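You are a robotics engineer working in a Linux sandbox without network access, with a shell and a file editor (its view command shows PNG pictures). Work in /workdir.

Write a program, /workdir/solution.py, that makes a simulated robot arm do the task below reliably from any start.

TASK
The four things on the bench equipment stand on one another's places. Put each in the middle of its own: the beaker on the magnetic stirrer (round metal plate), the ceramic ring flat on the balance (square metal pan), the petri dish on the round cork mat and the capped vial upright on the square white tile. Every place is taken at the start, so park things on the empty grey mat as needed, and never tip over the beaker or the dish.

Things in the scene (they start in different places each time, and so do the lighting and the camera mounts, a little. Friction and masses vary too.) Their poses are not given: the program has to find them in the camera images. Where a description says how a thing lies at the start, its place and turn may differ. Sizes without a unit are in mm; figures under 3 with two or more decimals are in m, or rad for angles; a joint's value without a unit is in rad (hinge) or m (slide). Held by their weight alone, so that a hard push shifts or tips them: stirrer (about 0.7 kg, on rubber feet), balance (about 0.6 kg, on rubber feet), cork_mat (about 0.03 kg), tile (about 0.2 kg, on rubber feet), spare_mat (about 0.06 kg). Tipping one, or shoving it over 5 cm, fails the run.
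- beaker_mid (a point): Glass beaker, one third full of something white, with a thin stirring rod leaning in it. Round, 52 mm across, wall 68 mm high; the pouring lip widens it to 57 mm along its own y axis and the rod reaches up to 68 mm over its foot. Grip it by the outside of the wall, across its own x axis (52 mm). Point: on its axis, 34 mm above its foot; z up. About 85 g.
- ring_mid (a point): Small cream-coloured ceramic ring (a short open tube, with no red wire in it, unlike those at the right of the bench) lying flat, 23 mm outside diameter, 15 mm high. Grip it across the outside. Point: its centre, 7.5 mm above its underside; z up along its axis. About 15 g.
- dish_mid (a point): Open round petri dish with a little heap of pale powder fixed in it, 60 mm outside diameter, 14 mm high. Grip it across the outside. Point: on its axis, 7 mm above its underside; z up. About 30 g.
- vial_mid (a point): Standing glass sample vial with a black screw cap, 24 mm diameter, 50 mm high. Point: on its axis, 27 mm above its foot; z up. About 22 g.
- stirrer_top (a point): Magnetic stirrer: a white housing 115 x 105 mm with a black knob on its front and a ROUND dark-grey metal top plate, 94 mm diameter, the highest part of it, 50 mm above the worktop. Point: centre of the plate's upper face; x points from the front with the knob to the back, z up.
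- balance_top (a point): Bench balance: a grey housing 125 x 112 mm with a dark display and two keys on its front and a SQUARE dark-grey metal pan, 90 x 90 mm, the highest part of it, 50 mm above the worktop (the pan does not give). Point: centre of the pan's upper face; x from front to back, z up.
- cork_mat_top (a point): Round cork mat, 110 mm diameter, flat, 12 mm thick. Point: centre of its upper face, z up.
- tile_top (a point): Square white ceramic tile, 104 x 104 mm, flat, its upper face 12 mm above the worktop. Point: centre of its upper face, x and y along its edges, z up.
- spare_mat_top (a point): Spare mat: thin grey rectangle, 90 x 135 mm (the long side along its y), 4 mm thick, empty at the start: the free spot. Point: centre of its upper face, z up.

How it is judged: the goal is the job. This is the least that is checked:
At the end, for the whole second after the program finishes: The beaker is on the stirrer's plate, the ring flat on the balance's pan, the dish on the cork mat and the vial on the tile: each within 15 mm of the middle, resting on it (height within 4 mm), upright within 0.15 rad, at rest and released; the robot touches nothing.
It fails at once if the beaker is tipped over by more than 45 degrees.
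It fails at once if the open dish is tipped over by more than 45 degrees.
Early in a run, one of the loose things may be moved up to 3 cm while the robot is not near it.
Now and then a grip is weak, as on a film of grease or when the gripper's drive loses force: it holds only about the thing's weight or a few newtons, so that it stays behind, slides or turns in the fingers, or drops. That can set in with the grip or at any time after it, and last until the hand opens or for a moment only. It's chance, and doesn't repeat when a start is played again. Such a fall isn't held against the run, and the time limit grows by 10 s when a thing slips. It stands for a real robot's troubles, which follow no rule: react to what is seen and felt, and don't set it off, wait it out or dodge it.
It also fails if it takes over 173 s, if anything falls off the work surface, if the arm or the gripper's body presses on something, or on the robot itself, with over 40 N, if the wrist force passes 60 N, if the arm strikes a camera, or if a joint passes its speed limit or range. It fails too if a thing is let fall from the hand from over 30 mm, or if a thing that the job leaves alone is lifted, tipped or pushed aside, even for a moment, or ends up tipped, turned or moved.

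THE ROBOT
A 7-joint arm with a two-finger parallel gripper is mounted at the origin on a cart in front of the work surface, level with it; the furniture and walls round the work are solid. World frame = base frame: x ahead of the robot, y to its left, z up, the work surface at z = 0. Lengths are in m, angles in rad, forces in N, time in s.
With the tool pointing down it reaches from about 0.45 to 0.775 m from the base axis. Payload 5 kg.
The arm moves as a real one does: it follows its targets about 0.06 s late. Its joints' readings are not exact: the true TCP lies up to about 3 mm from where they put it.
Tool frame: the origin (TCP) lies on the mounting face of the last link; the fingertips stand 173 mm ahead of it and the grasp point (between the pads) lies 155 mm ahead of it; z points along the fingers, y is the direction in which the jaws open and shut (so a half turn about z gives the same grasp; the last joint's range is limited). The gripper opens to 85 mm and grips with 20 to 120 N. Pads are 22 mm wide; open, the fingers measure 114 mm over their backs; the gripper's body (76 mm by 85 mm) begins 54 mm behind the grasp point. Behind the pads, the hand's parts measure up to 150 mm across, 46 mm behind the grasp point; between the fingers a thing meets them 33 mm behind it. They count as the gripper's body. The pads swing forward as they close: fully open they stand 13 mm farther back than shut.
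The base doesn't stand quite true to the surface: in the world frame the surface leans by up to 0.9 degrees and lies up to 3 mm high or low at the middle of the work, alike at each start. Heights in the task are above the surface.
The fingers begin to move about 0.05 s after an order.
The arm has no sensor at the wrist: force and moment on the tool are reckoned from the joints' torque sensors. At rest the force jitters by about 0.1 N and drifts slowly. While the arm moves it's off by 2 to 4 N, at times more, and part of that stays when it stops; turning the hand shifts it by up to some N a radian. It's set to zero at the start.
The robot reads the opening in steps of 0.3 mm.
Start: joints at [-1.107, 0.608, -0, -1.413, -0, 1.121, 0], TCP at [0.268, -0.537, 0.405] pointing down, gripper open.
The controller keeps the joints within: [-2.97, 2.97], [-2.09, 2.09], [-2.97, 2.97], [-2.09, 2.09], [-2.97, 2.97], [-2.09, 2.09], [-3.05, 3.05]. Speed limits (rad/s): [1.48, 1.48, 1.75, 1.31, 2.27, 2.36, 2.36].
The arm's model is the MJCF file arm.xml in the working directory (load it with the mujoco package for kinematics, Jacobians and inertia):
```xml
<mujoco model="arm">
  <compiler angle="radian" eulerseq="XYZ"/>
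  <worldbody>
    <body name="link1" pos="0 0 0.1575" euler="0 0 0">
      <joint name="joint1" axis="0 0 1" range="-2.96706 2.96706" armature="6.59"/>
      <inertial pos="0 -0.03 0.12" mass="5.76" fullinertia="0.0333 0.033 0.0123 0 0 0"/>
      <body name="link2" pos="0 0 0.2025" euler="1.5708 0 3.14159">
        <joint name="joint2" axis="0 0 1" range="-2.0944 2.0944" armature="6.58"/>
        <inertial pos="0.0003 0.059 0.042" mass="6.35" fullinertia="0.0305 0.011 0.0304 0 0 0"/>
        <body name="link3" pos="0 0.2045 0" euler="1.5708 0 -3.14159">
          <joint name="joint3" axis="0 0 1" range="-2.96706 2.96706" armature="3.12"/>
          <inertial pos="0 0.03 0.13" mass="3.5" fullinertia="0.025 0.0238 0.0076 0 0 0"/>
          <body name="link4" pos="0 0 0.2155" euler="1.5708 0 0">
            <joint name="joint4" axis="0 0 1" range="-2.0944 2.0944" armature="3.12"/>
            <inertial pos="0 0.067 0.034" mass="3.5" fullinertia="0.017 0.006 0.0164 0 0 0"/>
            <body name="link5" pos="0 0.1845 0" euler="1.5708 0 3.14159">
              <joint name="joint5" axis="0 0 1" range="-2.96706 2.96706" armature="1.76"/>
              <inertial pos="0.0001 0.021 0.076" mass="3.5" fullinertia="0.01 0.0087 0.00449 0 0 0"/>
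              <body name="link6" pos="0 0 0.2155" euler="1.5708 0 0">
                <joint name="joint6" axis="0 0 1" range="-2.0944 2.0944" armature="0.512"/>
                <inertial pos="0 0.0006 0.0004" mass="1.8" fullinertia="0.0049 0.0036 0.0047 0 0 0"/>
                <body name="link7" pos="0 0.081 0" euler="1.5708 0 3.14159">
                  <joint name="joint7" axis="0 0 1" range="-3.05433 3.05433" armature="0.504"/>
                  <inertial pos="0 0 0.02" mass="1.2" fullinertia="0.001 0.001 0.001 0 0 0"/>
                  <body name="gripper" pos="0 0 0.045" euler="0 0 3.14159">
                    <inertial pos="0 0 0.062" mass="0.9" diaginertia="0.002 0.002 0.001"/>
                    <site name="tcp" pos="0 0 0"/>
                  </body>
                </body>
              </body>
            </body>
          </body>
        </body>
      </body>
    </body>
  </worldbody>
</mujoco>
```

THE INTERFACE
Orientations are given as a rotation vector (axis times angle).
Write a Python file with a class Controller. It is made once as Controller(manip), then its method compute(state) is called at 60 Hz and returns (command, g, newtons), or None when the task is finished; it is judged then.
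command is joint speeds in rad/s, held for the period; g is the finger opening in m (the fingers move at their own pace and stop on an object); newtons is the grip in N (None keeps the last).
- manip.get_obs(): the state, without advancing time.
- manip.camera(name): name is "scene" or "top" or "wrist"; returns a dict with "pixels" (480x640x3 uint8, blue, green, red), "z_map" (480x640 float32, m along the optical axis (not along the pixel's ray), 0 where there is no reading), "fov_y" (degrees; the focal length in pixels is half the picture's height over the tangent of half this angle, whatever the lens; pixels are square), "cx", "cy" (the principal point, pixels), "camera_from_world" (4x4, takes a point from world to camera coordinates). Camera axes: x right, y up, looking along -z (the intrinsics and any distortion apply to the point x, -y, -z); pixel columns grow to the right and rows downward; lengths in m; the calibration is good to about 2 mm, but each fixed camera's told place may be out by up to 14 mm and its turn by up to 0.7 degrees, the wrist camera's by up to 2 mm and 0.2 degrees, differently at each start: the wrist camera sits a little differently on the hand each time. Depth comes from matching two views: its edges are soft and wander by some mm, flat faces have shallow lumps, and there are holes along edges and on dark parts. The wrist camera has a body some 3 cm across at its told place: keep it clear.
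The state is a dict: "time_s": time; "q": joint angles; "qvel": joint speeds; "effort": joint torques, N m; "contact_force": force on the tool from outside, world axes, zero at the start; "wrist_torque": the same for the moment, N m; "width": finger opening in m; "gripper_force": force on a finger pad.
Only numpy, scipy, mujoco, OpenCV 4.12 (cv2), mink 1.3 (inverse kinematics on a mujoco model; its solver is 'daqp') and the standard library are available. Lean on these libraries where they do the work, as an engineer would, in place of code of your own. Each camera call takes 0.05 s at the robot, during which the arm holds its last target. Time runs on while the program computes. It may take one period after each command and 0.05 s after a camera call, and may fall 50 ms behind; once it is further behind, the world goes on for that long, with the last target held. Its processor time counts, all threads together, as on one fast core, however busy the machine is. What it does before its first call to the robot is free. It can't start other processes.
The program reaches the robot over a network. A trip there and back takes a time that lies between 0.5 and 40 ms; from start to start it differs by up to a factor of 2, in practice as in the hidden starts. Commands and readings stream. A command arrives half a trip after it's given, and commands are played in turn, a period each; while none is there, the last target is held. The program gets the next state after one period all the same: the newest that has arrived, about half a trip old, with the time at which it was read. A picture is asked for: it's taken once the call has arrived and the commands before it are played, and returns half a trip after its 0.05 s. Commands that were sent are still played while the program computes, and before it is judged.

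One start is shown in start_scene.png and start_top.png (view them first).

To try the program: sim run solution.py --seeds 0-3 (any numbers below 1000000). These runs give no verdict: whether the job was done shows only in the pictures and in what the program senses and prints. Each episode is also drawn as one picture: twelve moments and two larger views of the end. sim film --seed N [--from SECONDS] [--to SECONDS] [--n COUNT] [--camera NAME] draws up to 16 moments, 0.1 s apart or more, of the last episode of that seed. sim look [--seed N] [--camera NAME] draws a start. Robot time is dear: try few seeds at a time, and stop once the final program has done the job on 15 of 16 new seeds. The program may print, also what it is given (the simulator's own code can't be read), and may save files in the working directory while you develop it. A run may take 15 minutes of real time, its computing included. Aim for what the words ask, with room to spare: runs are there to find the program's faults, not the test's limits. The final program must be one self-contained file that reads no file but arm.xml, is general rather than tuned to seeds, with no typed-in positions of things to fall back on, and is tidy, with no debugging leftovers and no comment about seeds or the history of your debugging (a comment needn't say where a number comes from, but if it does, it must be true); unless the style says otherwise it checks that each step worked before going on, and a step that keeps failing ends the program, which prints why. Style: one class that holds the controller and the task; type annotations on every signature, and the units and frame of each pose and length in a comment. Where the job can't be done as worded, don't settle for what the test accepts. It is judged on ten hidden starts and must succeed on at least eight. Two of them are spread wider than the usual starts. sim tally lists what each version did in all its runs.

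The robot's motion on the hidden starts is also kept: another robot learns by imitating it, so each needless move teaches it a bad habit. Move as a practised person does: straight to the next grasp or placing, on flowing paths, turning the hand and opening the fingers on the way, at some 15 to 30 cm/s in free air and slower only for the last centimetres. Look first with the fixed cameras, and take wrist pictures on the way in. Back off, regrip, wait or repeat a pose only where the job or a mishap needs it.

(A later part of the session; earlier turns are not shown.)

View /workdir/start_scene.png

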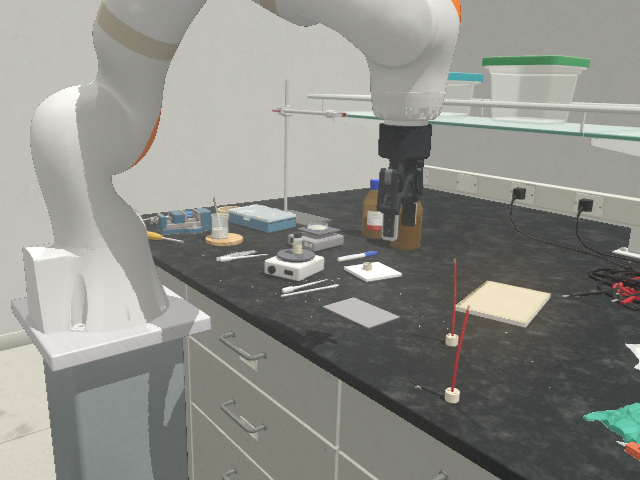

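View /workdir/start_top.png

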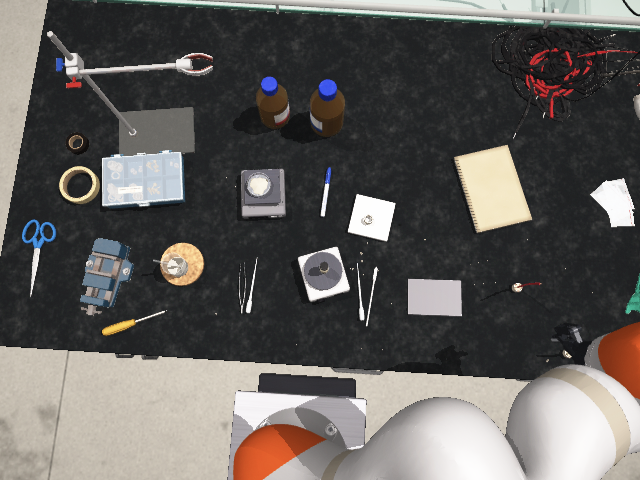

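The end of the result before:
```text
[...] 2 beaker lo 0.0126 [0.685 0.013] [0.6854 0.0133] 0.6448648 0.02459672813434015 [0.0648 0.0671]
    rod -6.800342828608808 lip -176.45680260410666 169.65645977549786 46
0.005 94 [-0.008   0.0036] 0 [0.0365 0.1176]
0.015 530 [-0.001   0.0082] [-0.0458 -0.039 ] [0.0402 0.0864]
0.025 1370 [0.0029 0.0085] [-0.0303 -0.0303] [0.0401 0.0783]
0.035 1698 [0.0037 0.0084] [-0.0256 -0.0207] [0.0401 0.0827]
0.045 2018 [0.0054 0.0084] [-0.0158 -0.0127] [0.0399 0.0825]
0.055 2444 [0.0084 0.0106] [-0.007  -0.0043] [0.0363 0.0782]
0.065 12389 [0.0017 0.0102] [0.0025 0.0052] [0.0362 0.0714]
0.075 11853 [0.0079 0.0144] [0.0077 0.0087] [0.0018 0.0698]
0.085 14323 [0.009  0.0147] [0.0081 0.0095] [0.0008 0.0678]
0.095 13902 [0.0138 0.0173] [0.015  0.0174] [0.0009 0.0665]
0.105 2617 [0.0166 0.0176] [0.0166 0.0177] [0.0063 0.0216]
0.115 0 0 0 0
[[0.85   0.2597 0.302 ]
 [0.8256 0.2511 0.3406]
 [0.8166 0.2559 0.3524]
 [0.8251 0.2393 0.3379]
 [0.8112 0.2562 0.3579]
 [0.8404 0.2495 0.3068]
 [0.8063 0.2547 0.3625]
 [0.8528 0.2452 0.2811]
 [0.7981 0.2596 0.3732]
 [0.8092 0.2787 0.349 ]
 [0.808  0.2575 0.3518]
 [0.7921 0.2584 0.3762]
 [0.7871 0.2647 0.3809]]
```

```bash
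cd /workdir; cat > solution.py <<'E'
"""Sort a beaker, a ring, a dish and a vial onto their own places.

Conventions, unless a comment says otherwise:
  * lengths are in m, angles in rad, forces in N, times in s, all in the world frame;
  * the "tip" is the point on the tool axis where the shut fingertips end;
  * a hand pose is [x, y, z, yaw, pitch, opening]: the tip, the heading of the tool's x axis,
    the lean about the tool's y axis (0: pointing down) and the finger opening;
  * a place's pose is [x, y, z, yaw] of the middle of its upper face;
  * a thing's pose is [x, y, z, yaw] of the middle of its foot, yaw being the heading of its
    y axis (which only matters for the beaker).
"""
import itertools
from collections import deque
from typing import Any, Callable, Generator, Optional

import cv2
import mink
import mujoco
import numpy as np
from scipy.optimize import least_squares
from scipy.spatial.transform import Rotation

Array = np.ndarray
Picture = dict[str, Any]
Steps = Generator[Array, None, Any]  # yields joint speeds in rad/s, one per period

PERIOD = 1 / 60  # s

# Things; m, heights above the thing's own foot.
HOME = {"beaker": "stirrer", "ring": "balance", "dish": "cork", "vial": "tile"}
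DIAMETER = {"beaker": 0.052, "ring": 0.023, "dish": 0.060, "vial": 0.024}
HEIGHT = {"beaker": 0.068, "ring": 0.015, "dish": 0.014, "vial": 0.054}
TALLEST = {**HEIGHT, "beaker": 0.116}  # the rod as the cameras see it
GRIP_AT = {"beaker": 0.040, "ring": 0.0035, "dish": 0.0035, "vial": 0.024}  # fingertip height
RIM_RADIUS = {"beaker": 0.0245, "ring": 0.010, "dish": 0.029, "vial": 0.010}  # in depth pictures
RIM_DEPTH = {"beaker": 0.010, "ring": 0.008, "dish": 0.007, "vial": 0.008}  # below HEIGHT
ROD_TO_LIP = np.radians(11.5)  # rad, from the rod's heading to the beaker's y axis

# Places; m, in the place's own frame. One size is a diameter, two are a rectangle's sides.
OUTLINE = {"stirrer": (0.094,), "balance": (0.090, 0.090), "cork": (0.110,),
           "tile": (0.104, 0.104), "spare": (0.090, 0.135)}
LEVEL = {"stirrer": 0.050, "balance": 0.050, "cork": 0.012, "tile": 0.012, "spare": 0.004}
HOUSING = (0.120, 0.110)  # between the stirrer's and the balance's footprints

# Hand and arm.
TIP = 0.173  # m along the tool's z axis from the TCP
MAX_OPENING = 0.085  # m
FINGER_GAP = 0.014  # m between a pad and the thing while coming and going
GRIP = 25.0  # N
JOINT_SPEED = 0.7 * np.array([1.48, 1.48, 1.75, 1.31, 2.27, 2.36, 2.36])  # rad/s
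NEAREST = 0.45  # m from the base axis; paths bow outwards to keep this distance

# Motion of the tip.
CRUISE, LOOKING, CREEP = 0.28, 0.10, 0.015  # m/s
ACCELERATION = 0.8  # m/s^2
PATH_METRIC = np.array([1, 1, 1, 0.17, 0.25, 0])  # m of path per unit of each pose entry
MARGIN = 0.015  # m kept from obstacles
BUMP, TOUCH = 12.0, 4.0  # N
ATTEMPTS = 4


class Controller:
    """Finds the places and the things on them, plans the moves and carries them out."""

    def __init__(self, manip: Any) -> None:
        self.manip = manip
        spec = mujoco.MjSpec.from_file("arm.xml")
        spec.body("gripper").add_site(name="tip", pos=[0, 0, TIP])
        model = spec.compile()
        self.arm = mink.Configuration(model)  # follows the commanded joint angles
        self.tip_task = mink.FrameTask("tip", "site", position_cost=10.0, orientation_cost=1.0)
        self.elbow_task = mink.PostureTask(model, cost=[0, 0, 0.1, 0, 0, 0, 0])
        self.elbow_task.set_target(np.zeros(7))
        self.limits = [mink.ConfigurationLimit(model, gain=0.5, min_distance_from_limits=0.025)]

        self.state: dict[str, Any] = {}
        self.forces: deque[Array] = deque(maxlen=20)  # N, the latest readings
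        self.pose = np.zeros(6)  # commanded hand pose
        self.speed = 0.0  # m/s along the path
        self.held: Optional[str] = None
        self.hang = 0.0  # m from the tip down to the held thing's foot

        self.places: dict[str, Array] = {}
        self.measured: set[str] = set()  # places the wrist camera has located
        self.things: dict[str, Array] = {}
        self.stands_on: dict[str, Optional[str]] = {}
        self.clutter = np.zeros((0, 4))  # upright posts [x, y, top z, radius]
        self.job = self._run()

    def compute(self, state: dict[str, Any]) -> Optional[tuple[Array, float, float]]:
        self.state = state
        self.forces.append(np.asarray(state["contact_force"]))
        command = next(self.job, None)
        if command is None:
            return None
        return command, 0.0 if self.held else float(self.pose[5]), GRIP

    def _say(self, text: str) -> None:
        print(f"{self.state['time_s']:6.2f} s  {text}")

    # ------------------------------------------------------------------ the task

    def _run(self) -> Steps:
        self.arm.update(self.state["q"])
        hand = self.arm.get_transform_frame_to_world("tip", "site").as_matrix()
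        self.pose = np.r_[hand[:3, 3], np.arctan2(hand[1, 0], hand[0, 0]), 0, MAX_OPENING]
        if not self._survey():
            self._say("giving up: the top camera does not show all five places")
            return
        failures = dict.fromkeys(HOME, 0)
        while moves := self._plan(self.stands_on, self.pose[:2])[1]:
            name, place = moves[0]
            self._say(f"{name}: {self.stands_on[name]} -> {place}")
            trouble = (yield from self._pick(name)) or (yield from self._put(name, place))
            if trouble:
                failures[name] += 1
                self._say(f"{name}: {trouble}")
                if failures[name] >= ATTEMPTS:
                    self._say(f"giving up: moving the {name} keeps failing")
                    break
        else:
            self._say("all four things are on their own places")
        yield from self._rise(self._leaving_height() + 0.02)

    def _plan(self, stands_on: dict[str, Optional[str]],
              start: Array) -> tuple[float, list[tuple[str, str]]]:
        """The shortest list of (thing, place) moves from xy `start`, and its length in m."""
        waiting = [name for name in HOME if stands_on[name] != HOME[name]]
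        free = [place for place in OUTLINE if place not in stands_on.values()]
        options = [(name, HOME[name]) for name in waiting if HOME[name] in free]
        if not options:
            options = [(name, "spare") for name in waiting if stands_on[name] in HOME.values()]
        plans = []
        for name, place in options:
            parked = stands_on[name] != self.stands_on[name]
            source = self.places["spare"][:2] if parked else self.things[name][:2]
            target = self.places[place][:2]
            length, rest = self._plan({**stands_on, name: place}, target)
            length += np.linalg.norm(source - start) + np.linalg.norm(target - source)
            plans.append((length, [(name, place), *rest]))
        return min(plans, default=(0.0, []))

    def _grasp_pose(self, name: str) -> Array:
        """The hand pose in which the fingers can be shut on a standing thing."""
        x, y, foot, heading = self.things[name]
        pose = np.array([x, y, foot + GRIP_AT[name] - self._swing(DIAMETER[name]), 0, 0,
                         min(DIAMETER[name] + 2 * FINGER_GAP, MAX_OPENING)])
        if name == "beaker":
            return self._best_turn(pose, heading + np.pi * np.arange(-2, 3), name)
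        return self._best_turn(pose, self.pose[3] + np.radians(np.arange(-180, 181, 15)), name)

    def _pick(self, name: str) -> Steps:
        """Go to a thing, locating it on the way in, and grip it. Returns the trouble, if any."""
        above = TALLEST[name] + MARGIN  # m over the foot, where the straight descent begins
        path = self._arch(self._grasp_pose(name), self.things[name][2] + above, name)
        look = self._look_index(path, 0.09 if name == "beaker" else 0.06)
        if not (yield from self._follow(path[:look + 1], LOOKING, self._bumped)):
            return "bumped into something"
        if not self._locate(name):
            return "not seen"
        path = self._bend(path[look:], self._grasp_pose(name), self.things[name][2] + above)
        if not (yield from self._follow(path, 0.0, self._bumped)):
            return "bumped into something"
        self.held, self.hang = name, self.pose[2] - self.things[name][2]
        widths: deque[float] = deque(maxlen=4)
        for _ in range(round(1.5 / PERIOD)):
            yield np.zeros(7)
            widths.append(self.state["width"])
            if widths[-1] < self.pose[5] - 0.005 and widths[0] - widths[-1] < 0.0005:
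                break
        if abs(self.state["width"] - DIAMETER[name]) > 0.004:
            self.held = None
            return f"fingers shut to {1000 * self.state['width']:.0f} mm"
        return None

    def _setting_pose(self, name: str, place: str) -> Array:
        """The hand pose in which the held thing rests on the middle of a place."""
        pose = np.r_[self.places[place][:3] + [0, 0, self.hang], 0, 0,
                     DIAMETER[name] + 2 * FINGER_GAP]
        pose[5] = min(pose[5], MAX_OPENING)
        return self._best_turn(pose, self.pose[3] + np.radians(np.arange(-180, 181, 15)), name)

    def _put(self, name: str, place: str) -> Steps:
        """Carry the held thing to a place and set it down. Returns the trouble, if any."""
        goal = self._setting_pose(name, place)
        path = self._arch(goal, goal[2] + 0.02, name)
        look = self._look_index(path, 0.04)
        if not (yield from self._follow(path[:look + 1], LOOKING, self._lost)):
            self.held = None
            return "slipped"
        self._refine_place(place, self._wrist_picture())
        goal = self._setting_pose(name, place)
        path = self._bend(path[look:], goal + [0, 0, 0.002, 0, 0, 0], goal[2] + 0.02)
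        yield from self._follow(path, CREEP, self._lost)
        touched = not (yield from self._follow(
            np.linspace(self.pose, goal - [0, 0, 0.004, 0, 0, 0], 8), 0.0, self._touched, CREEP))
        self._say(f"touched {touched} {1000 * (self.pose[2] - goal[2]):.1f}")
        self.held = None
        for _ in range(round(1.0 / PERIOD)):
            yield np.zeros(7)
            if self.state["width"] > DIAMETER[name] + 0.012:
                break
        self.things[name] = np.r_[self.places[place][:3], self.pose[3]]
        self.stands_on[name] = place
        self._wrist_picture()
        return None

    # ------------------------------------------------------------------ what is felt

    def _push(self) -> Array:
        """The recent change of the force on the tool; the reading's slow errors drop out."""
        forces = np.array(self.forces)
        return forces[-2:].mean(axis=0) - np.median(forces[:10], axis=0)

    def _bumped(self) -> bool:
        return bool(np.linalg.norm(self._push()) > BUMP)

    def _touched(self) -> bool:
        return bool(self._push()[2] > TOUCH)

    def _lost(self) -> bool:
        return self.state["width"] < DIAMETER[self.held] - 0.005

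    # ------------------------------------------------------------------ motion

    @staticmethod
    def _swing(opening: float) -> float:
        """How far (m) the fingertips stand behind the tip at this opening."""
        return 0.0572 - float(np.sqrt(0.0575 ** 2 - (opening / 2 - 0.0055) ** 2))

    @staticmethod
    def _rotation(pose: Array) -> Array:
        """The matrix that takes tool axes to world axes."""
        return Rotation.from_euler("yxz", [pose[4], np.pi, pose[3]]).as_matrix()

    def _step_to(self, pose: Array) -> Array:
        """Joint speeds (rad/s) that reach a nearby hand pose in one period."""
        self.tip_task.set_target(mink.SE3.from_rotation_and_translation(
            mink.SO3.from_matrix(self._rotation(pose)), pose[:3]))
        return mink.solve_ik(self.arm, [self.tip_task, self.elbow_task], PERIOD, "daqp",
                             damping=1e-4, limits=self.limits)

    def _follow(self, path: Array, end_speed: float, stop: Callable[[], bool],
                top_speed: float = CRUISE) -> Steps:
        """Move along hand poses, slowing for bends. Returns False if `stop` cut it short."""
        path = path[np.r_[True, np.linalg.norm(np.diff(path * PATH_METRIC, axis=0), axis=1) > 1e-6]]
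        steps = np.diff(path * PATH_METRIC, axis=0)
        lengths = np.linalg.norm(steps, axis=1)
        marks = np.r_[0, np.cumsum(lengths)]
        bends = np.linalg.norm(np.diff(steps / lengths[:, None], axis=0), axis=1)
        curvature = 2 * bends / (lengths[1:] + lengths[:-1]) + 1e-6
        squares = np.minimum(np.r_[top_speed ** 2, 1.5 * ACCELERATION / curvature, end_speed ** 2],
                             top_speed ** 2)[:len(path)]
        braking = 2 * ACCELERATION * marks
        squares = np.minimum.accumulate((squares + braking)[::-1])[::-1] - braking
        done, joint_cap = 0.0, np.inf
        while done < marks[-1]:
            if stop():
                self.speed = 0.0
                return False
            allowed = np.sqrt(max(np.interp(done + self.speed * PERIOD / 2, marks, squares), 0))
            self.speed = max(min(self.speed + ACCELERATION * PERIOD, allowed, joint_cap), 0.005)
            done += self.speed * PERIOD
            self.pose = np.array([np.interp(done, marks, entry) for entry in path.T])
            command = self._step_to(self.pose)
            load = np.max(np.abs(command) / JOINT_SPEED)
            joint_cap = self.speed / max(load, 1e-3)
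            command /= max(load / 1.2, 1)
            self.arm.integrate_inplace(command, PERIOD)
            yield command
        self.speed = min(self.speed, end_speed)
        return True

    def _rise(self, height: float) -> Steps:
        """Lift the tip straight up to z = `height`."""
        goal = self.pose + [0, 0, max(height - self.pose[2], 0), 0, 0, 0]
        yield from self._follow(np.linspace(self.pose, goal, 20), 0.0, bool)

    def _leaving_height(self) -> float:
        """The z to which the tip must rise before it can move sideways."""
        if self.held:
            return self.pose[2] + MARGIN
        tops = [pose[2] + TALLEST[name] + 0.005 for name, pose in self.things.items()
                if np.linalg.norm(pose[:2] - self.pose[:2]) < 0.05]
        return max([self.pose[2], *tops])

    def _arch(self, goal: Array, entry: float, name: str) -> Array:
        """The lowest clear path up, over and down to `goal`; it is vertical below z = `entry`."""
        start, leave = self.pose, self._leaving_height()
        span = np.linalg.norm(goal[:2] - start[:2])
        share = np.linspace(0, 1, 50)[:, None]
        line = start[:2] + share * (goal[:2] - start[:2])
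        radii = np.linalg.norm(line, axis=1)
        bow = max(min(NEAREST, radii[0], radii[-1]) - radii.min(), 0) * line[25] / radii[25]
        corner = min(0.12 / max(span, 1e-6), 0.5)  # share of the span that a corner takes up
        t = np.linspace(0, 1, 25)[:, None]
        weights = np.hstack([(1 - t) ** 2, 2 * t * (1 - t), t ** 2])
        posts = self._obstacles(without=name)
        rise = min(0.04, 0.4 * span)
        for floor in np.arange(min(leave, entry), 0.25, 0.01):
            out, back = max(leave, floor), max(entry, floor)
            crest = np.array([[0, out + rise], [1, back + rise]])  # rows of [share, z]
            if out > back + 0.1:
                crest[0, 1] = out
            up = weights @ [[0, out], crest[0], crest[0] + corner * (crest[1] - crest[0])]
            down = weights @ [crest[1] + corner * (crest[0] - crest[1]), crest[1], [1, back]]
            share, z = np.vstack([np.linspace([0, start[2]], up[0], 10), up[1:],
                                  np.linspace(up[-1], down[0], 25)[1:], down[1:],
                                  np.linspace(down[-1], [1, goal[2]], 20)[1:]]).T
            path = start + np.outer(share, goal - start)
            path[:, :2] += np.outer(4 * share * (1 - share), bow)
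            path[:, 2] = z
            path[:, 5] = np.interp(share, [0, 0.3], [start[5], goal[5]])
            if self._intrusion(path[10:-20:2], posts).max() <= 0:
                break
        return path

    def _look_index(self, path: Array, distance: float) -> int:
        """Where on a path its end is within `distance` and not hidden behind the fingers."""
        ahead = path[-1, :2] - path[:, :2]
        outward = ahead[:, 0] * np.cos(path[:, 3]) + ahead[:, 1] * np.sin(path[:, 3])
        in_view = (np.linalg.norm(ahead, axis=1) < distance) & (outward > -0.008)
        in_view[:33] = False
        return int(np.argmax(in_view))

    def _bend(self, path: Array, goal: Array, entry: float) -> Array:
        """Steer the rest of a path over to a corrected `goal` before it sinks below `entry`."""
        marks = np.r_[0, np.cumsum(np.linalg.norm(np.diff(path[:, :3], axis=0), axis=1))]
        fine = np.linspace(0, marks[-1], 60)
        path = np.column_stack([np.interp(fine, marks, column) for column in path.T])
        reach = max(marks[-1] - (entry - goal[2]), 0.01)
        t = np.clip(fine[:, None] / [reach, reach, reach, marks[-1] * 0.8, reach, reach], 0, 1)
        return path + t * t * (3 - 2 * t) * (goal - path[-1])

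    def _obstacles(self, without: str) -> Array:
        """Everything on the bench but one thing, as upright posts [x, y, top z, radius]."""
        posts = [[*pose[:3], 0.085 if LEVEL[place] > 0.02 else 0.06]
                 for place, pose in self.places.items()]
        posts += [[pose[0], pose[1], pose[2] + TALLEST[name], DIAMETER[name] / 2 + 0.015]
                  for name, pose in self.things.items() if name != without]
        return np.vstack([posts, self.clutter])

    def _intrusion(self, poses: Array, posts: Array) -> Array:
        """For each hand pose, how deep (m) the posts reach into the margin round the hand."""
        finger = poses[:, 5].max() / 2 + 0.006
        parts = [[0, finger, 0, 0.014], [0, -finger, 0, 0.014],  # tool x, y; height over tip; radius
                 [0, 0.05, 0.04, 0.025], [0, -0.05, 0.04, 0.025], [0, 0, 0.05, 0.045],
                 [0.066, -0.012, 0.12, 0.025], [0, 0, TIP, 0.07]]
        if self.held:
            parts.append([0, 0, -self.hang, DIAMETER[self.held] / 2])
        px, py, lift, radius = np.array(parts).T
        near = np.all((posts[:, :2] > poses[:, :2].min(axis=0) - 0.2)
                      & (posts[:, :2] < poses[:, :2].max(axis=0) + 0.2), axis=1)
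        posts = posts[near & (posts[:, 2] > poses[:, 2].min() + lift.min() - MARGIN)]
        cos, sin = np.cos(poses[:, 3:4]), np.sin(poses[:, 3:4])
        x = (poses[:, 0:1] + cos * px + sin * py)[..., None] - posts[:, 0]
        y = (poses[:, 1:2] + sin * px - cos * py)[..., None] - posts[:, 1]
        sideways = radius[:, None] + posts[:, 3] - np.sqrt(x * x + y * y)
        upwards = posts[:, 2] - (poses[:, 2:3] + lift)[..., None]
        return np.max(np.minimum(sideways, upwards) + MARGIN, axis=(1, 2), initial=0)

    def _best_turn(self, pose: Array, yaws: Array, name: str) -> Array:
        """`pose` with the yaw that needs the least turning and keeps the hand clear."""
        yaws = yaws[np.abs(yaws - np.arctan2(pose[1], pose[0])) < 2.5]  # last joint's range
        poses = np.tile(pose, (len(yaws), 1))
        poses[:, 3] = yaws
        posts = self._obstacles(without=name)
        posts = posts[np.linalg.norm(posts[:, :2] - pose[:2], axis=1) > 0.055]
        return poses[np.argmin(np.abs(yaws - self.pose[3]) + 150 * self._intrusion(poses, posts))]

    # ------------------------------------------------------------------ pictures

    def _picture(self, camera: str) -> Picture:
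        """A picture, with its focal length (pixels) and a world point (or NaN) for each pixel."""
        picture = dict(self.manip.camera(camera))
        depth = np.where(picture["z_map"] > 0, picture["z_map"], np.float32(np.nan))
        rows, columns = depth.shape
        focal = rows / 2 / np.tan(np.radians(picture["fov_y"]) / 2)
        right = np.float32((np.arange(columns) - picture["cx"]) / focal)
        up = np.float32((picture["cy"] - np.arange(rows)[:, None]) / focal)
        points = cv2.transform(cv2.merge([right * depth, up * depth, -depth]),
                               np.linalg.inv(picture["camera_from_world"])[:3])
        return {**picture, "focal": focal, "points": points}

    def _wrist_picture(self) -> Picture:
        return self._picture("wrist")

    @staticmethod
    def _flatten(picture: Picture, image: Array, x: Array, y: Array, z: Array) -> Array:
        """Sample an image where the world points (x, y, z) appear in the picture."""
        matrix = picture["camera_from_world"][:3]
        right, up, back = (row[0] * x + row[1] * y + row[2] * z + row[3] for row in matrix)
        return cv2.remap(np.float32(image), np.float32(picture["cx"] - picture["focal"] * right / back),
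                         np.float32(picture["cy"] + picture["focal"] * up / back), cv2.INTER_LINEAR)

    @staticmethod
    def _outside(x: Array, y: Array, outline: tuple[float, ...], yaw: float) -> Array:
        """How far (m) offsets x, y from an outline's middle lie outside it; negative inside."""
        if len(outline) == 1:
            return np.hypot(x, y) - outline[0] / 2
        cos, sin = np.cos(yaw), np.sin(yaw)
        return np.maximum(np.abs(cos * x + sin * y) - outline[0] / 2,
                          np.abs(cos * y - sin * x) - outline[1] / 2)

    def _match(self, feature: Array, grid: Array, allowed: Array, outline: tuple[float, ...],
               yaws: Array, bands: tuple[float, float]) -> tuple[float, Array]:
        """Find the outline with the most of a feature just inside and the least just outside.

        `grid` holds the world x and y of the feature's cells; `bands` are the widths (m) compared
        inside and outside. Returns the contrast and [x, y, yaw].
        """
        cell = grid[0, 1, 0] - grid[0, 0, 0]
        half = int((np.linalg.norm(outline) / 2 + 1.5 * bands[1]) / cell) + 1
        x, y = np.mgrid[-half:half + 1, -half:half + 1] * cell
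        left, top, width, height = cv2.boundingRect(np.uint8(allowed))
        window = np.s_[top:top + height, left:left + width]
        padded = np.pad(np.float32(feature), half)[top:top + height + 2 * half,
                                                   left:left + width + 2 * half]
        found = []
        for yaw in yaws if len(outline) == 2 else [0.0]:
            beyond = self._outside(x, y, outline, yaw)
            inner, outer = (beyond <= 0) & (beyond > -bands[0]), (beyond > 0) & (beyond < bands[1])
            kernel = np.float32(inner / inner.sum() - outer / outer.sum())
            scores = np.where(allowed[window], cv2.matchTemplate(padded, kernel, cv2.TM_CCORR), -9)
            best = scores.argmax()
            found.append((scores.flat[best], grid[0][window].flat[best],
                          grid[1][window].flat[best], yaw))
        score, *pose = max(found)
        return float(score), np.array(pose)

    # ------------------------------------------------------------------ the top camera

    def _survey(self) -> bool:
        """Find the places, what stands on each, and the clutter. Returns False if it cannot."""
        picture = self._picture("top")
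        points = picture["points"]
        x, y, z = points[::6, ::6].reshape(-1, 3).T
        design = np.column_stack([x, y, np.ones_like(x)])
        bench = np.zeros(3)  # z = bench . [x, y, 1], as this camera sees it
        for tolerance in (0.04, 0.015, 0.008, 0.005, 0.004):
            flat = (np.abs(design @ bench - z) < tolerance) & (np.hypot(x, y) < 0.9)
            bench = np.linalg.lstsq(design[flat], z[flat], rcond=None)[0]
        heights = points[..., 2] - points[..., :2] @ np.float32(bench[:2]) - np.float32(bench[2])
        heights = cv2.medianBlur(np.nan_to_num(heights), 3)
        grid = np.mgrid[0.15:0.92:0.003, -0.66:0.66:0.003]
        ground = bench[0] * grid[0] + bench[1] * grid[1] + bench[2]
        if not self._find_places(picture, heights, grid, ground):
            return False
        self._find_things(picture, heights, grid, ground)
        self._map_clutter(points, heights)
        return True

    def _find_places(self, picture: Picture, heights: Array, grid: Array, ground: Array) -> bool:
        hue, saturation, value = cv2.split(cv2.cvtColor(picture["pixels"], cv2.COLOR_BGR2HSV))
        reach = np.hypot(*grid)
        allowed = (reach > 0.38) & (reach < 0.82) & (grid[0] > 0.22)
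        dark = np.median(value[np.abs(heights) < 0.004])  # the bench's brightness
        raised = np.clip((heights - 0.015) / 0.015, 0, 1)
        pale = (saturation < 60) & (np.abs(heights) < 0.03)
        searches = [("box 1", raised, HOUSING, 0.04), ("box 2", raised, HOUSING, 0.04),
                    ("cork", (hue < 30) & (saturation > 60) & (value > 2 * dark), OUTLINE["cork"], 0.012),
                    ("tile", pale & (value > 4 * dark), OUTLINE["tile"], 0.012),
                    ("spare", pale & (value > 2 * dark), OUTLINE["spare"], 0.004)]
        found = {}
        for name, feature, outline, level in searches:
            yaws = np.radians(np.arange(0, 180 if name == "spare" else 90, 10))
            score, found[name] = self._match(self._flatten(picture, feature, *grid, ground + level),
                                             grid, allowed, outline, yaws, (0.02, 0.012))
            if score < 0.45:
                return False
            allowed &= np.hypot(grid[0] - found[name][0], grid[1] - found[name][1]) > 0.1

        shade = -self._flatten(picture, value, *grid, ground + LEVEL["stirrer"])
        plates = {}
        for box, place in itertools.product(("box 1", "box 2"), ("stirrer", "balance")):
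            near = np.hypot(grid[0] - found[box][0], grid[1] - found[box][1]) < 0.02
            plates[box, place] = self._match(shade, grid, near, OUTLINE[place], found[box][2:],
                                             (0.008, 0.006))
        round_first = plates["box 1", "stirrer"][0] > plates["box 2", "stirrer"][0]
        found["stirrer"] = plates["box 1" if round_first else "box 2", "stirrer"][1]
        found["balance"] = plates["box 2" if round_first else "box 1", "balance"][1]
        self.places = {place: np.insert(found[place], 2, LEVEL[place]) for place in OUTLINE}
        return True

    def _find_things(self, picture: Picture, heights: Array, grid: Array, ground: Array) -> None:
        """Tell the things apart by how much stands tall on a place, or else differs in colour."""
        colours = cv2.cvtColor(picture["pixels"], cv2.COLOR_BGR2Lab)
        tall, odd = {}, {}
        for place in HOME.values():
            x, y, level, yaw = self.places[place]
            near = self._outside(picture["points"][..., 0] - x, picture["points"][..., 1] - y,
                                 OUTLINE[place], yaw) < 0.015
            near &= heights > level + 0.018
            tall[place] = np.column_stack([picture["points"][near, :2], heights[near] - level])
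            face = self._outside(grid[0] - x, grid[1] - y, OUTLINE[place], yaw) < -0.005
            cells = np.vstack([grid[:, face], ground[face] + level + 0.008])
            seen = self._flatten(picture, colours, *cells[:, None])[0]
            contrast = np.linalg.norm((seen - np.median(seen, axis=0)) * [1, 3, 3], axis=1)
            odd[place] = cells[:2, contrast > 0.6 * np.percentile(contrast, 99)].T
        fullest = sorted(tall, key=dict(zip(tall, map(len, tall.values()))).get, reverse=True)
        first, second = fullest[2:]
        if first == HOME["dish"] or second == HOME["ring"] or (
                first != HOME["ring"] and second != HOME["dish"] and second == "stirrer"
                and len(odd[second]) > 70):
            first, second = second, first
        elif first == "stirrer" and second == "tile" and len(odd[first]) <= 70:
            first, second = second, first
        self.stands_on = dict(zip(("beaker", "vial", "dish", "ring"), (*fullest[:2], first, second)))
        for name, place in self.stands_on.items():
            spots = tall[place] if HEIGHT[name] > 0.02 else odd[place]
            middle = np.median(spots[:, :2], axis=0) if len(spots) else self.places[place][:2]
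            self.things[name] = np.r_[middle, LEVEL[place], 0]
        spots = tall[self.stands_on["beaker"]]
        rod = (spots[:, :2] - self.things["beaker"][:2])[np.argsort(spots[:, 2])[-15:]].mean(axis=0)
        self.things["beaker"][3] = np.arctan2(rod[1], rod[0]) + ROD_TO_LIP
        self.dbg = {p: (len(tall[p]), len(odd[p])) for p in tall}

    def _map_clutter(self, points: Array, heights: Array) -> None:
        """Note whatever else stands up from the bench, as posts on a coarse grid."""
        spots = np.column_stack([points[heights > 0.02, :2], heights[heights > 0.02]])
        keep = (np.linalg.norm(spots[:, :2], axis=1) < 0.95) & (spots[:, 2] < 0.2) & (spots[:, 0] > 0.2)
        for pose in self.places.values():
            keep &= np.linalg.norm(spots[:, :2] - pose[:2], axis=1) > 0.1
        spots = spots[keep][np.argsort(-spots[keep, 2])]
        highest = np.unique(np.round(spots[:, :2] / 0.02) @ [1000, 1], return_index=True)[1]
        self.clutter = np.column_stack([spots[highest], np.full(len(highest), 0.02)])

    # ------------------------------------------------------------------ the wrist camera

    def _refine_place(self, place: str, picture: Picture) -> bool:
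        """Fit a place's height and outline in a wrist picture, if enough of it shows."""
        x, y, z, yaw = self.places[place]
        grid = np.mgrid[-0.12:0.12:0.0015, -0.12:0.12:0.0015] + np.array([x, y])[:, None, None]
        heights = picture["points"][..., 2]
        face = self._outside(grid[0] - x, grid[1] - y, OUTLINE[place], yaw) < 0
        levels = self._flatten(picture, heights, *grid, z)[face]
        levels = levels[np.abs(levels - z) < 0.012]
        if len(levels) < 400:
            return False
        counts, edges = np.histogram(levels, np.arange(z - 0.012, z + 0.0125, 0.001))
        peak = edges[np.convolve(counts, [1, 1, 1], "same").argmax()] + 0.0005
        z = float(np.median(levels[np.abs(levels - peak) < 0.002]))
        above = self._flatten(picture, heights, *grid, z) - z
        step = min(LEVEL[place] / 2, 0.003)
        feature = np.float32(np.abs(above) < step) - (above <= -step)  # 0 where hidden
        score, pose = self._match(feature, grid, np.hypot(grid[0] - x, grid[1] - y) < 0.045,
                                  OUTLINE[place], yaw + np.radians(np.arange(-12, 13, 4)),
                                  (0.006, 0.006))
        self._say(f"  {place} score {score:.2f} shift {np.round(1000*(np.insert(pose,2,z)-self.places[place])[:3],1)}")
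        if score < 0.8:
            return False
        shift = np.insert(pose, 2, z) - self.places[place]
        movers = [place] if self.measured else list(self.places)  # the first fit corrects the survey
        for other in movers:
            self.places[other][:3] += shift[:3]
        for name, support in self.stands_on.items():
            if support in movers and support not in self.measured:
                self.things[name][:3] += shift[:3]
        self.places[place][3] = pose[2]
        self.measured.add(place)
        return True

    def _fit_rim(self, name: str, points: Array, foot: float, near: Array) -> Optional[Array]:
        """The pose of a thing standing at z = `foot` within some cm of xy `near`, or None."""
        below = foot + HEIGHT[name] - points[:, 2]
        rim = points[(below > -0.004) & (below < RIM_DEPTH[name]), :2] - near
        radius = RIM_RADIUS[name]
        edges = np.arange(-0.1005, 0.101, 0.001)
        filled = np.float32(np.histogram2d(*rim.T, [edges, edges])[0] > 0)
        half = round(radius / 0.001) + 9
        beyond = 0.001 * np.hypot(*np.mgrid[-half:half + 1, -half:half + 1]) - radius
        on, off = np.abs(beyond) < 0.002, (beyond > 0.004) & (beyond < 0.008)
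        scores = cv2.filter2D(filled, -1, np.float32(on / on.sum() - off / off.sum()))
        self._say(f"  {name} score {scores.max():.2f}")
        if scores.max() < 0.2:
            return None
        middle = edges[list(np.unravel_index(scores.argmax(), scores.shape))] + 0.0005
        if name != "vial":  # the vial's cap is a full disc, which the match has centred already
            rim = rim[np.abs(np.linalg.norm(rim - middle, axis=1) - radius) < 0.004]

            def misfit(centre: Array) -> Array:
                return np.linalg.norm(rim - centre, axis=1) - radius

            middle = least_squares(misfit, middle, loss="soft_l1", f_scale=0.001, xtol=1e-3).x
        pose = np.r_[near + middle, foot, self.things[name][3]]
        if name == "beaker":
            offsets = points[(below < -0.012) & (below > -0.05), :2] - pose[:2]
            rod = offsets[np.linalg.norm(offsets, axis=1) < 0.036]
            if len(rod) > 10:
                pose[3] = np.arctan2(np.median(rod[:, 1]), np.median(rod[:, 0])) + ROD_TO_LIP
        return pose

    def _locate(self, name: str) -> bool:
        """Locate a thing, and the place under it, in a wrist picture."""
        picture = self._wrist_picture()
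        place = self.stands_on[name]
        self._refine_place(place, picture)
        near = self.things[name][:2]
        points = picture["points"].reshape(-1, 3)
        points = points[(np.abs(points[:, 0] - near[0]) < 0.1) & (np.abs(points[:, 1] - near[1]) < 0.1)]
        pose = self._fit_rim(name, points, self.places[place][2], near)
        if pose is None:
            return False
        self._say(f"  {name} shift {np.round(1000*(pose-self.things[name])[:3],1)} {np.degrees(pose[3]-self.things[name][3]):.0f}")
        self.things[name] = pose
        return True
E
cat > devtail.py <<'E'

import pickle, os, time
_Base = Controller
class Controller(_Base):
    def __init__(s, m):
        super().__init__(m); s.log=[]; s.shots=[]; s.notes=[]
    def _picture(s, camera):
        p=super()._picture(camera)
        s.shots.append(dict(camera=camera,cam={k:p[k] for k in ('pixels','z_map','fov_y','cx','cy','camera_from_world')},t=s.state['time_s'],pose=s.pose.copy(),held=s.held,hang=s.hang,
            places={k:v.copy() for k,v in s.places.items()},things={k:v.copy() for k,v in s.things.items()},on=dict(s.stands_on),width=s.state['width']))
        return p
    def _say(s,t):
        s.notes.append((s.state['time_s'],t)); super()._say(t)
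    def compute(s, st):
        t=time.process_time()
        try: r=super().compute(st)
        except Exception:
            import traceback; traceback.print_exc(); r=None
        s.log.append(np.r_[st['time_s'],st['q'],s.pose,st['contact_force'],st['width'],st['gripper_force'],s.held is not None,s.speed,time.process_time()-t])
        if r is None:
            k=len([f for f in os.listdir('data') if f.startswith('r')]); print('dump',k)
            pickle.dump(dict(log=np.array(s.log),shots=s.shots,notes=s.notes),open(f'data/r{k}.pkl','wb'))
        return r
E
cat > off.py <<'E'
import pickle,time,numpy as np,importlib,solution as S
np.set_printoptions(precision=3,suppress=True,linewidth=200)
class M:
    def __init__(s,d): s.d=d
    def camera(s,n): return s.d[n]
for k in range(12):
    d=pickle.load(open(f'data/s{k}.pkl','rb'));c=S.Controller(M(d));c.state=d['st'];t=time.process_time();ok=c._survey();t=time.process_time()-t
    print(k,ok,round(t,2),c.stands_on,getattr(c,'dbg',''),len(c.clutter),np.degrees(c.things['beaker'][3]).round(), {n:v[:2] for n,v in c.things.items()} if k in(0,3,11) else '')
E
python off.py
```

```text
0 True 0.24 {'beaker': 'cork', 'vial': 'balance', 'dish': 'stirrer', 'ring': 'tile'} {'stirrer': (0, 196), 'balance': (99, 67), 'cork': (478, 281), 'tile': (0, 23)} 220 -73.0 {'beaker': array([0.449, 0.309]), 'vial': array([0.461, 0.026]), 'dish': array([0.675, 0.135]), 'ring': array([ 0.627, -0.084])}
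1 True 0.15 {'beaker': 'cork', 'vial': 'stirrer', 'dish': 'balance', 'ring': 'tile'} {'stirrer': (123, 71), 'balance': (0, 211), 'cork': (534, 299), 'tile': (0, 27)} 232 -67.0 
2 True 0.15 {'beaker': 'cork', 'vial': 'stirrer', 'dish': 'balance', 'ring': 'tile'} {'stirrer': (101, 63), 'balance': (0, 203), 'cork': (406, 352), 'tile': (0, 32)} 246 -20.0 
3 True 0.13 {'beaker': 'tile', 'vial': 'stirrer', 'dish': 'balance', 'ring': 'cork'} {'stirrer': (99, 58), 'balance': (0, 246), 'cork': (0, 34), 'tile': (429, 93)} 232 -16.0 {'beaker': array([0.711, 0.106]), 'vial': array([0.546, 0.049]), 'dish': array([0.432, 0.267]), 'ring': array([ 0.463, -0.395])}
4 True 0.14 {'beaker': 'tile', 'vial': 'stirrer', 'dish': 'balance', 'ring': 'cork'} {'stirrer': (110, 45), 'balance': (0, 172), 'cork': (0, 24), 'tile': (481, 38)} 248 154.0 
5 True 0.14 {'beaker': 'cork', 'vial': 'balance', 'dish': 'stirrer', 'ring': 'tile'} {'stirrer': (0, 165), 'balance': (87, 61), 'cork': (392, 242), 'tile': (0, 25)} 230 6.0 
6 True 0.15 {'beaker': 'tile', 'vial': 'stirrer', 'dish': 'balance', 'ring': 'cork'} {'stirrer': (100, 48), 'balance': (0, 168), 'cork': (0, 43), 'tile': (459, 37)} 219 58.0 
7 True 0.15 {'beaker': 'tile', 'vial': 'stirrer', 'dish': 'balance', 'ring': 'cork'} {'stirrer': (116, 69), 'balance': (0, 169), 'cork': (0, 30), 'tile': (411, 50)} 247 -15.0 
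8 True 0.15 {'beaker': 'cork', 'vial': 'balance', 'dish': 'stirrer', 'ring': 'tile'} {'stirrer': (0, 170), 'balance': (80, 80), 'cork': (434, 205), 'tile': (0, 20)} 238 56.0 
9 True 0.15 {'beaker': 'tile', 'vial': 'balance', 'dish': 'stirrer', 'ring': 'cork'} {'stirrer': (0, 173), 'balance': (97, 93), 'cork': (0, 36), 'tile': (386, 55)} 231 60.0 
10 True 0.15 {'beaker': 'tile', 'vial': 'stirrer', 'dish': 'balance', 'ring': 'cork'} {'stirrer': (74, 54), 'balance': (0, 244), 'cork': (0, 29), 'tile': (467, 70)} 235 -51.0 
11 True 0.15 {'beaker': 'tile', 'vial': 'stirrer', 'dish': 'balance', 'ring': 'cork'} {'stirrer': (84, 31), 'balance': (0, 206), 'cork': (0, 69), 'tile': (399, 69)} 254 1.0 {'beaker': array([0.679, 0.019]), 'vial': array([ 0.654, -0.2  ]), 'dish': array([0.507, 0.   ]), 'ring': array([ 0.306, -0.318])}
```

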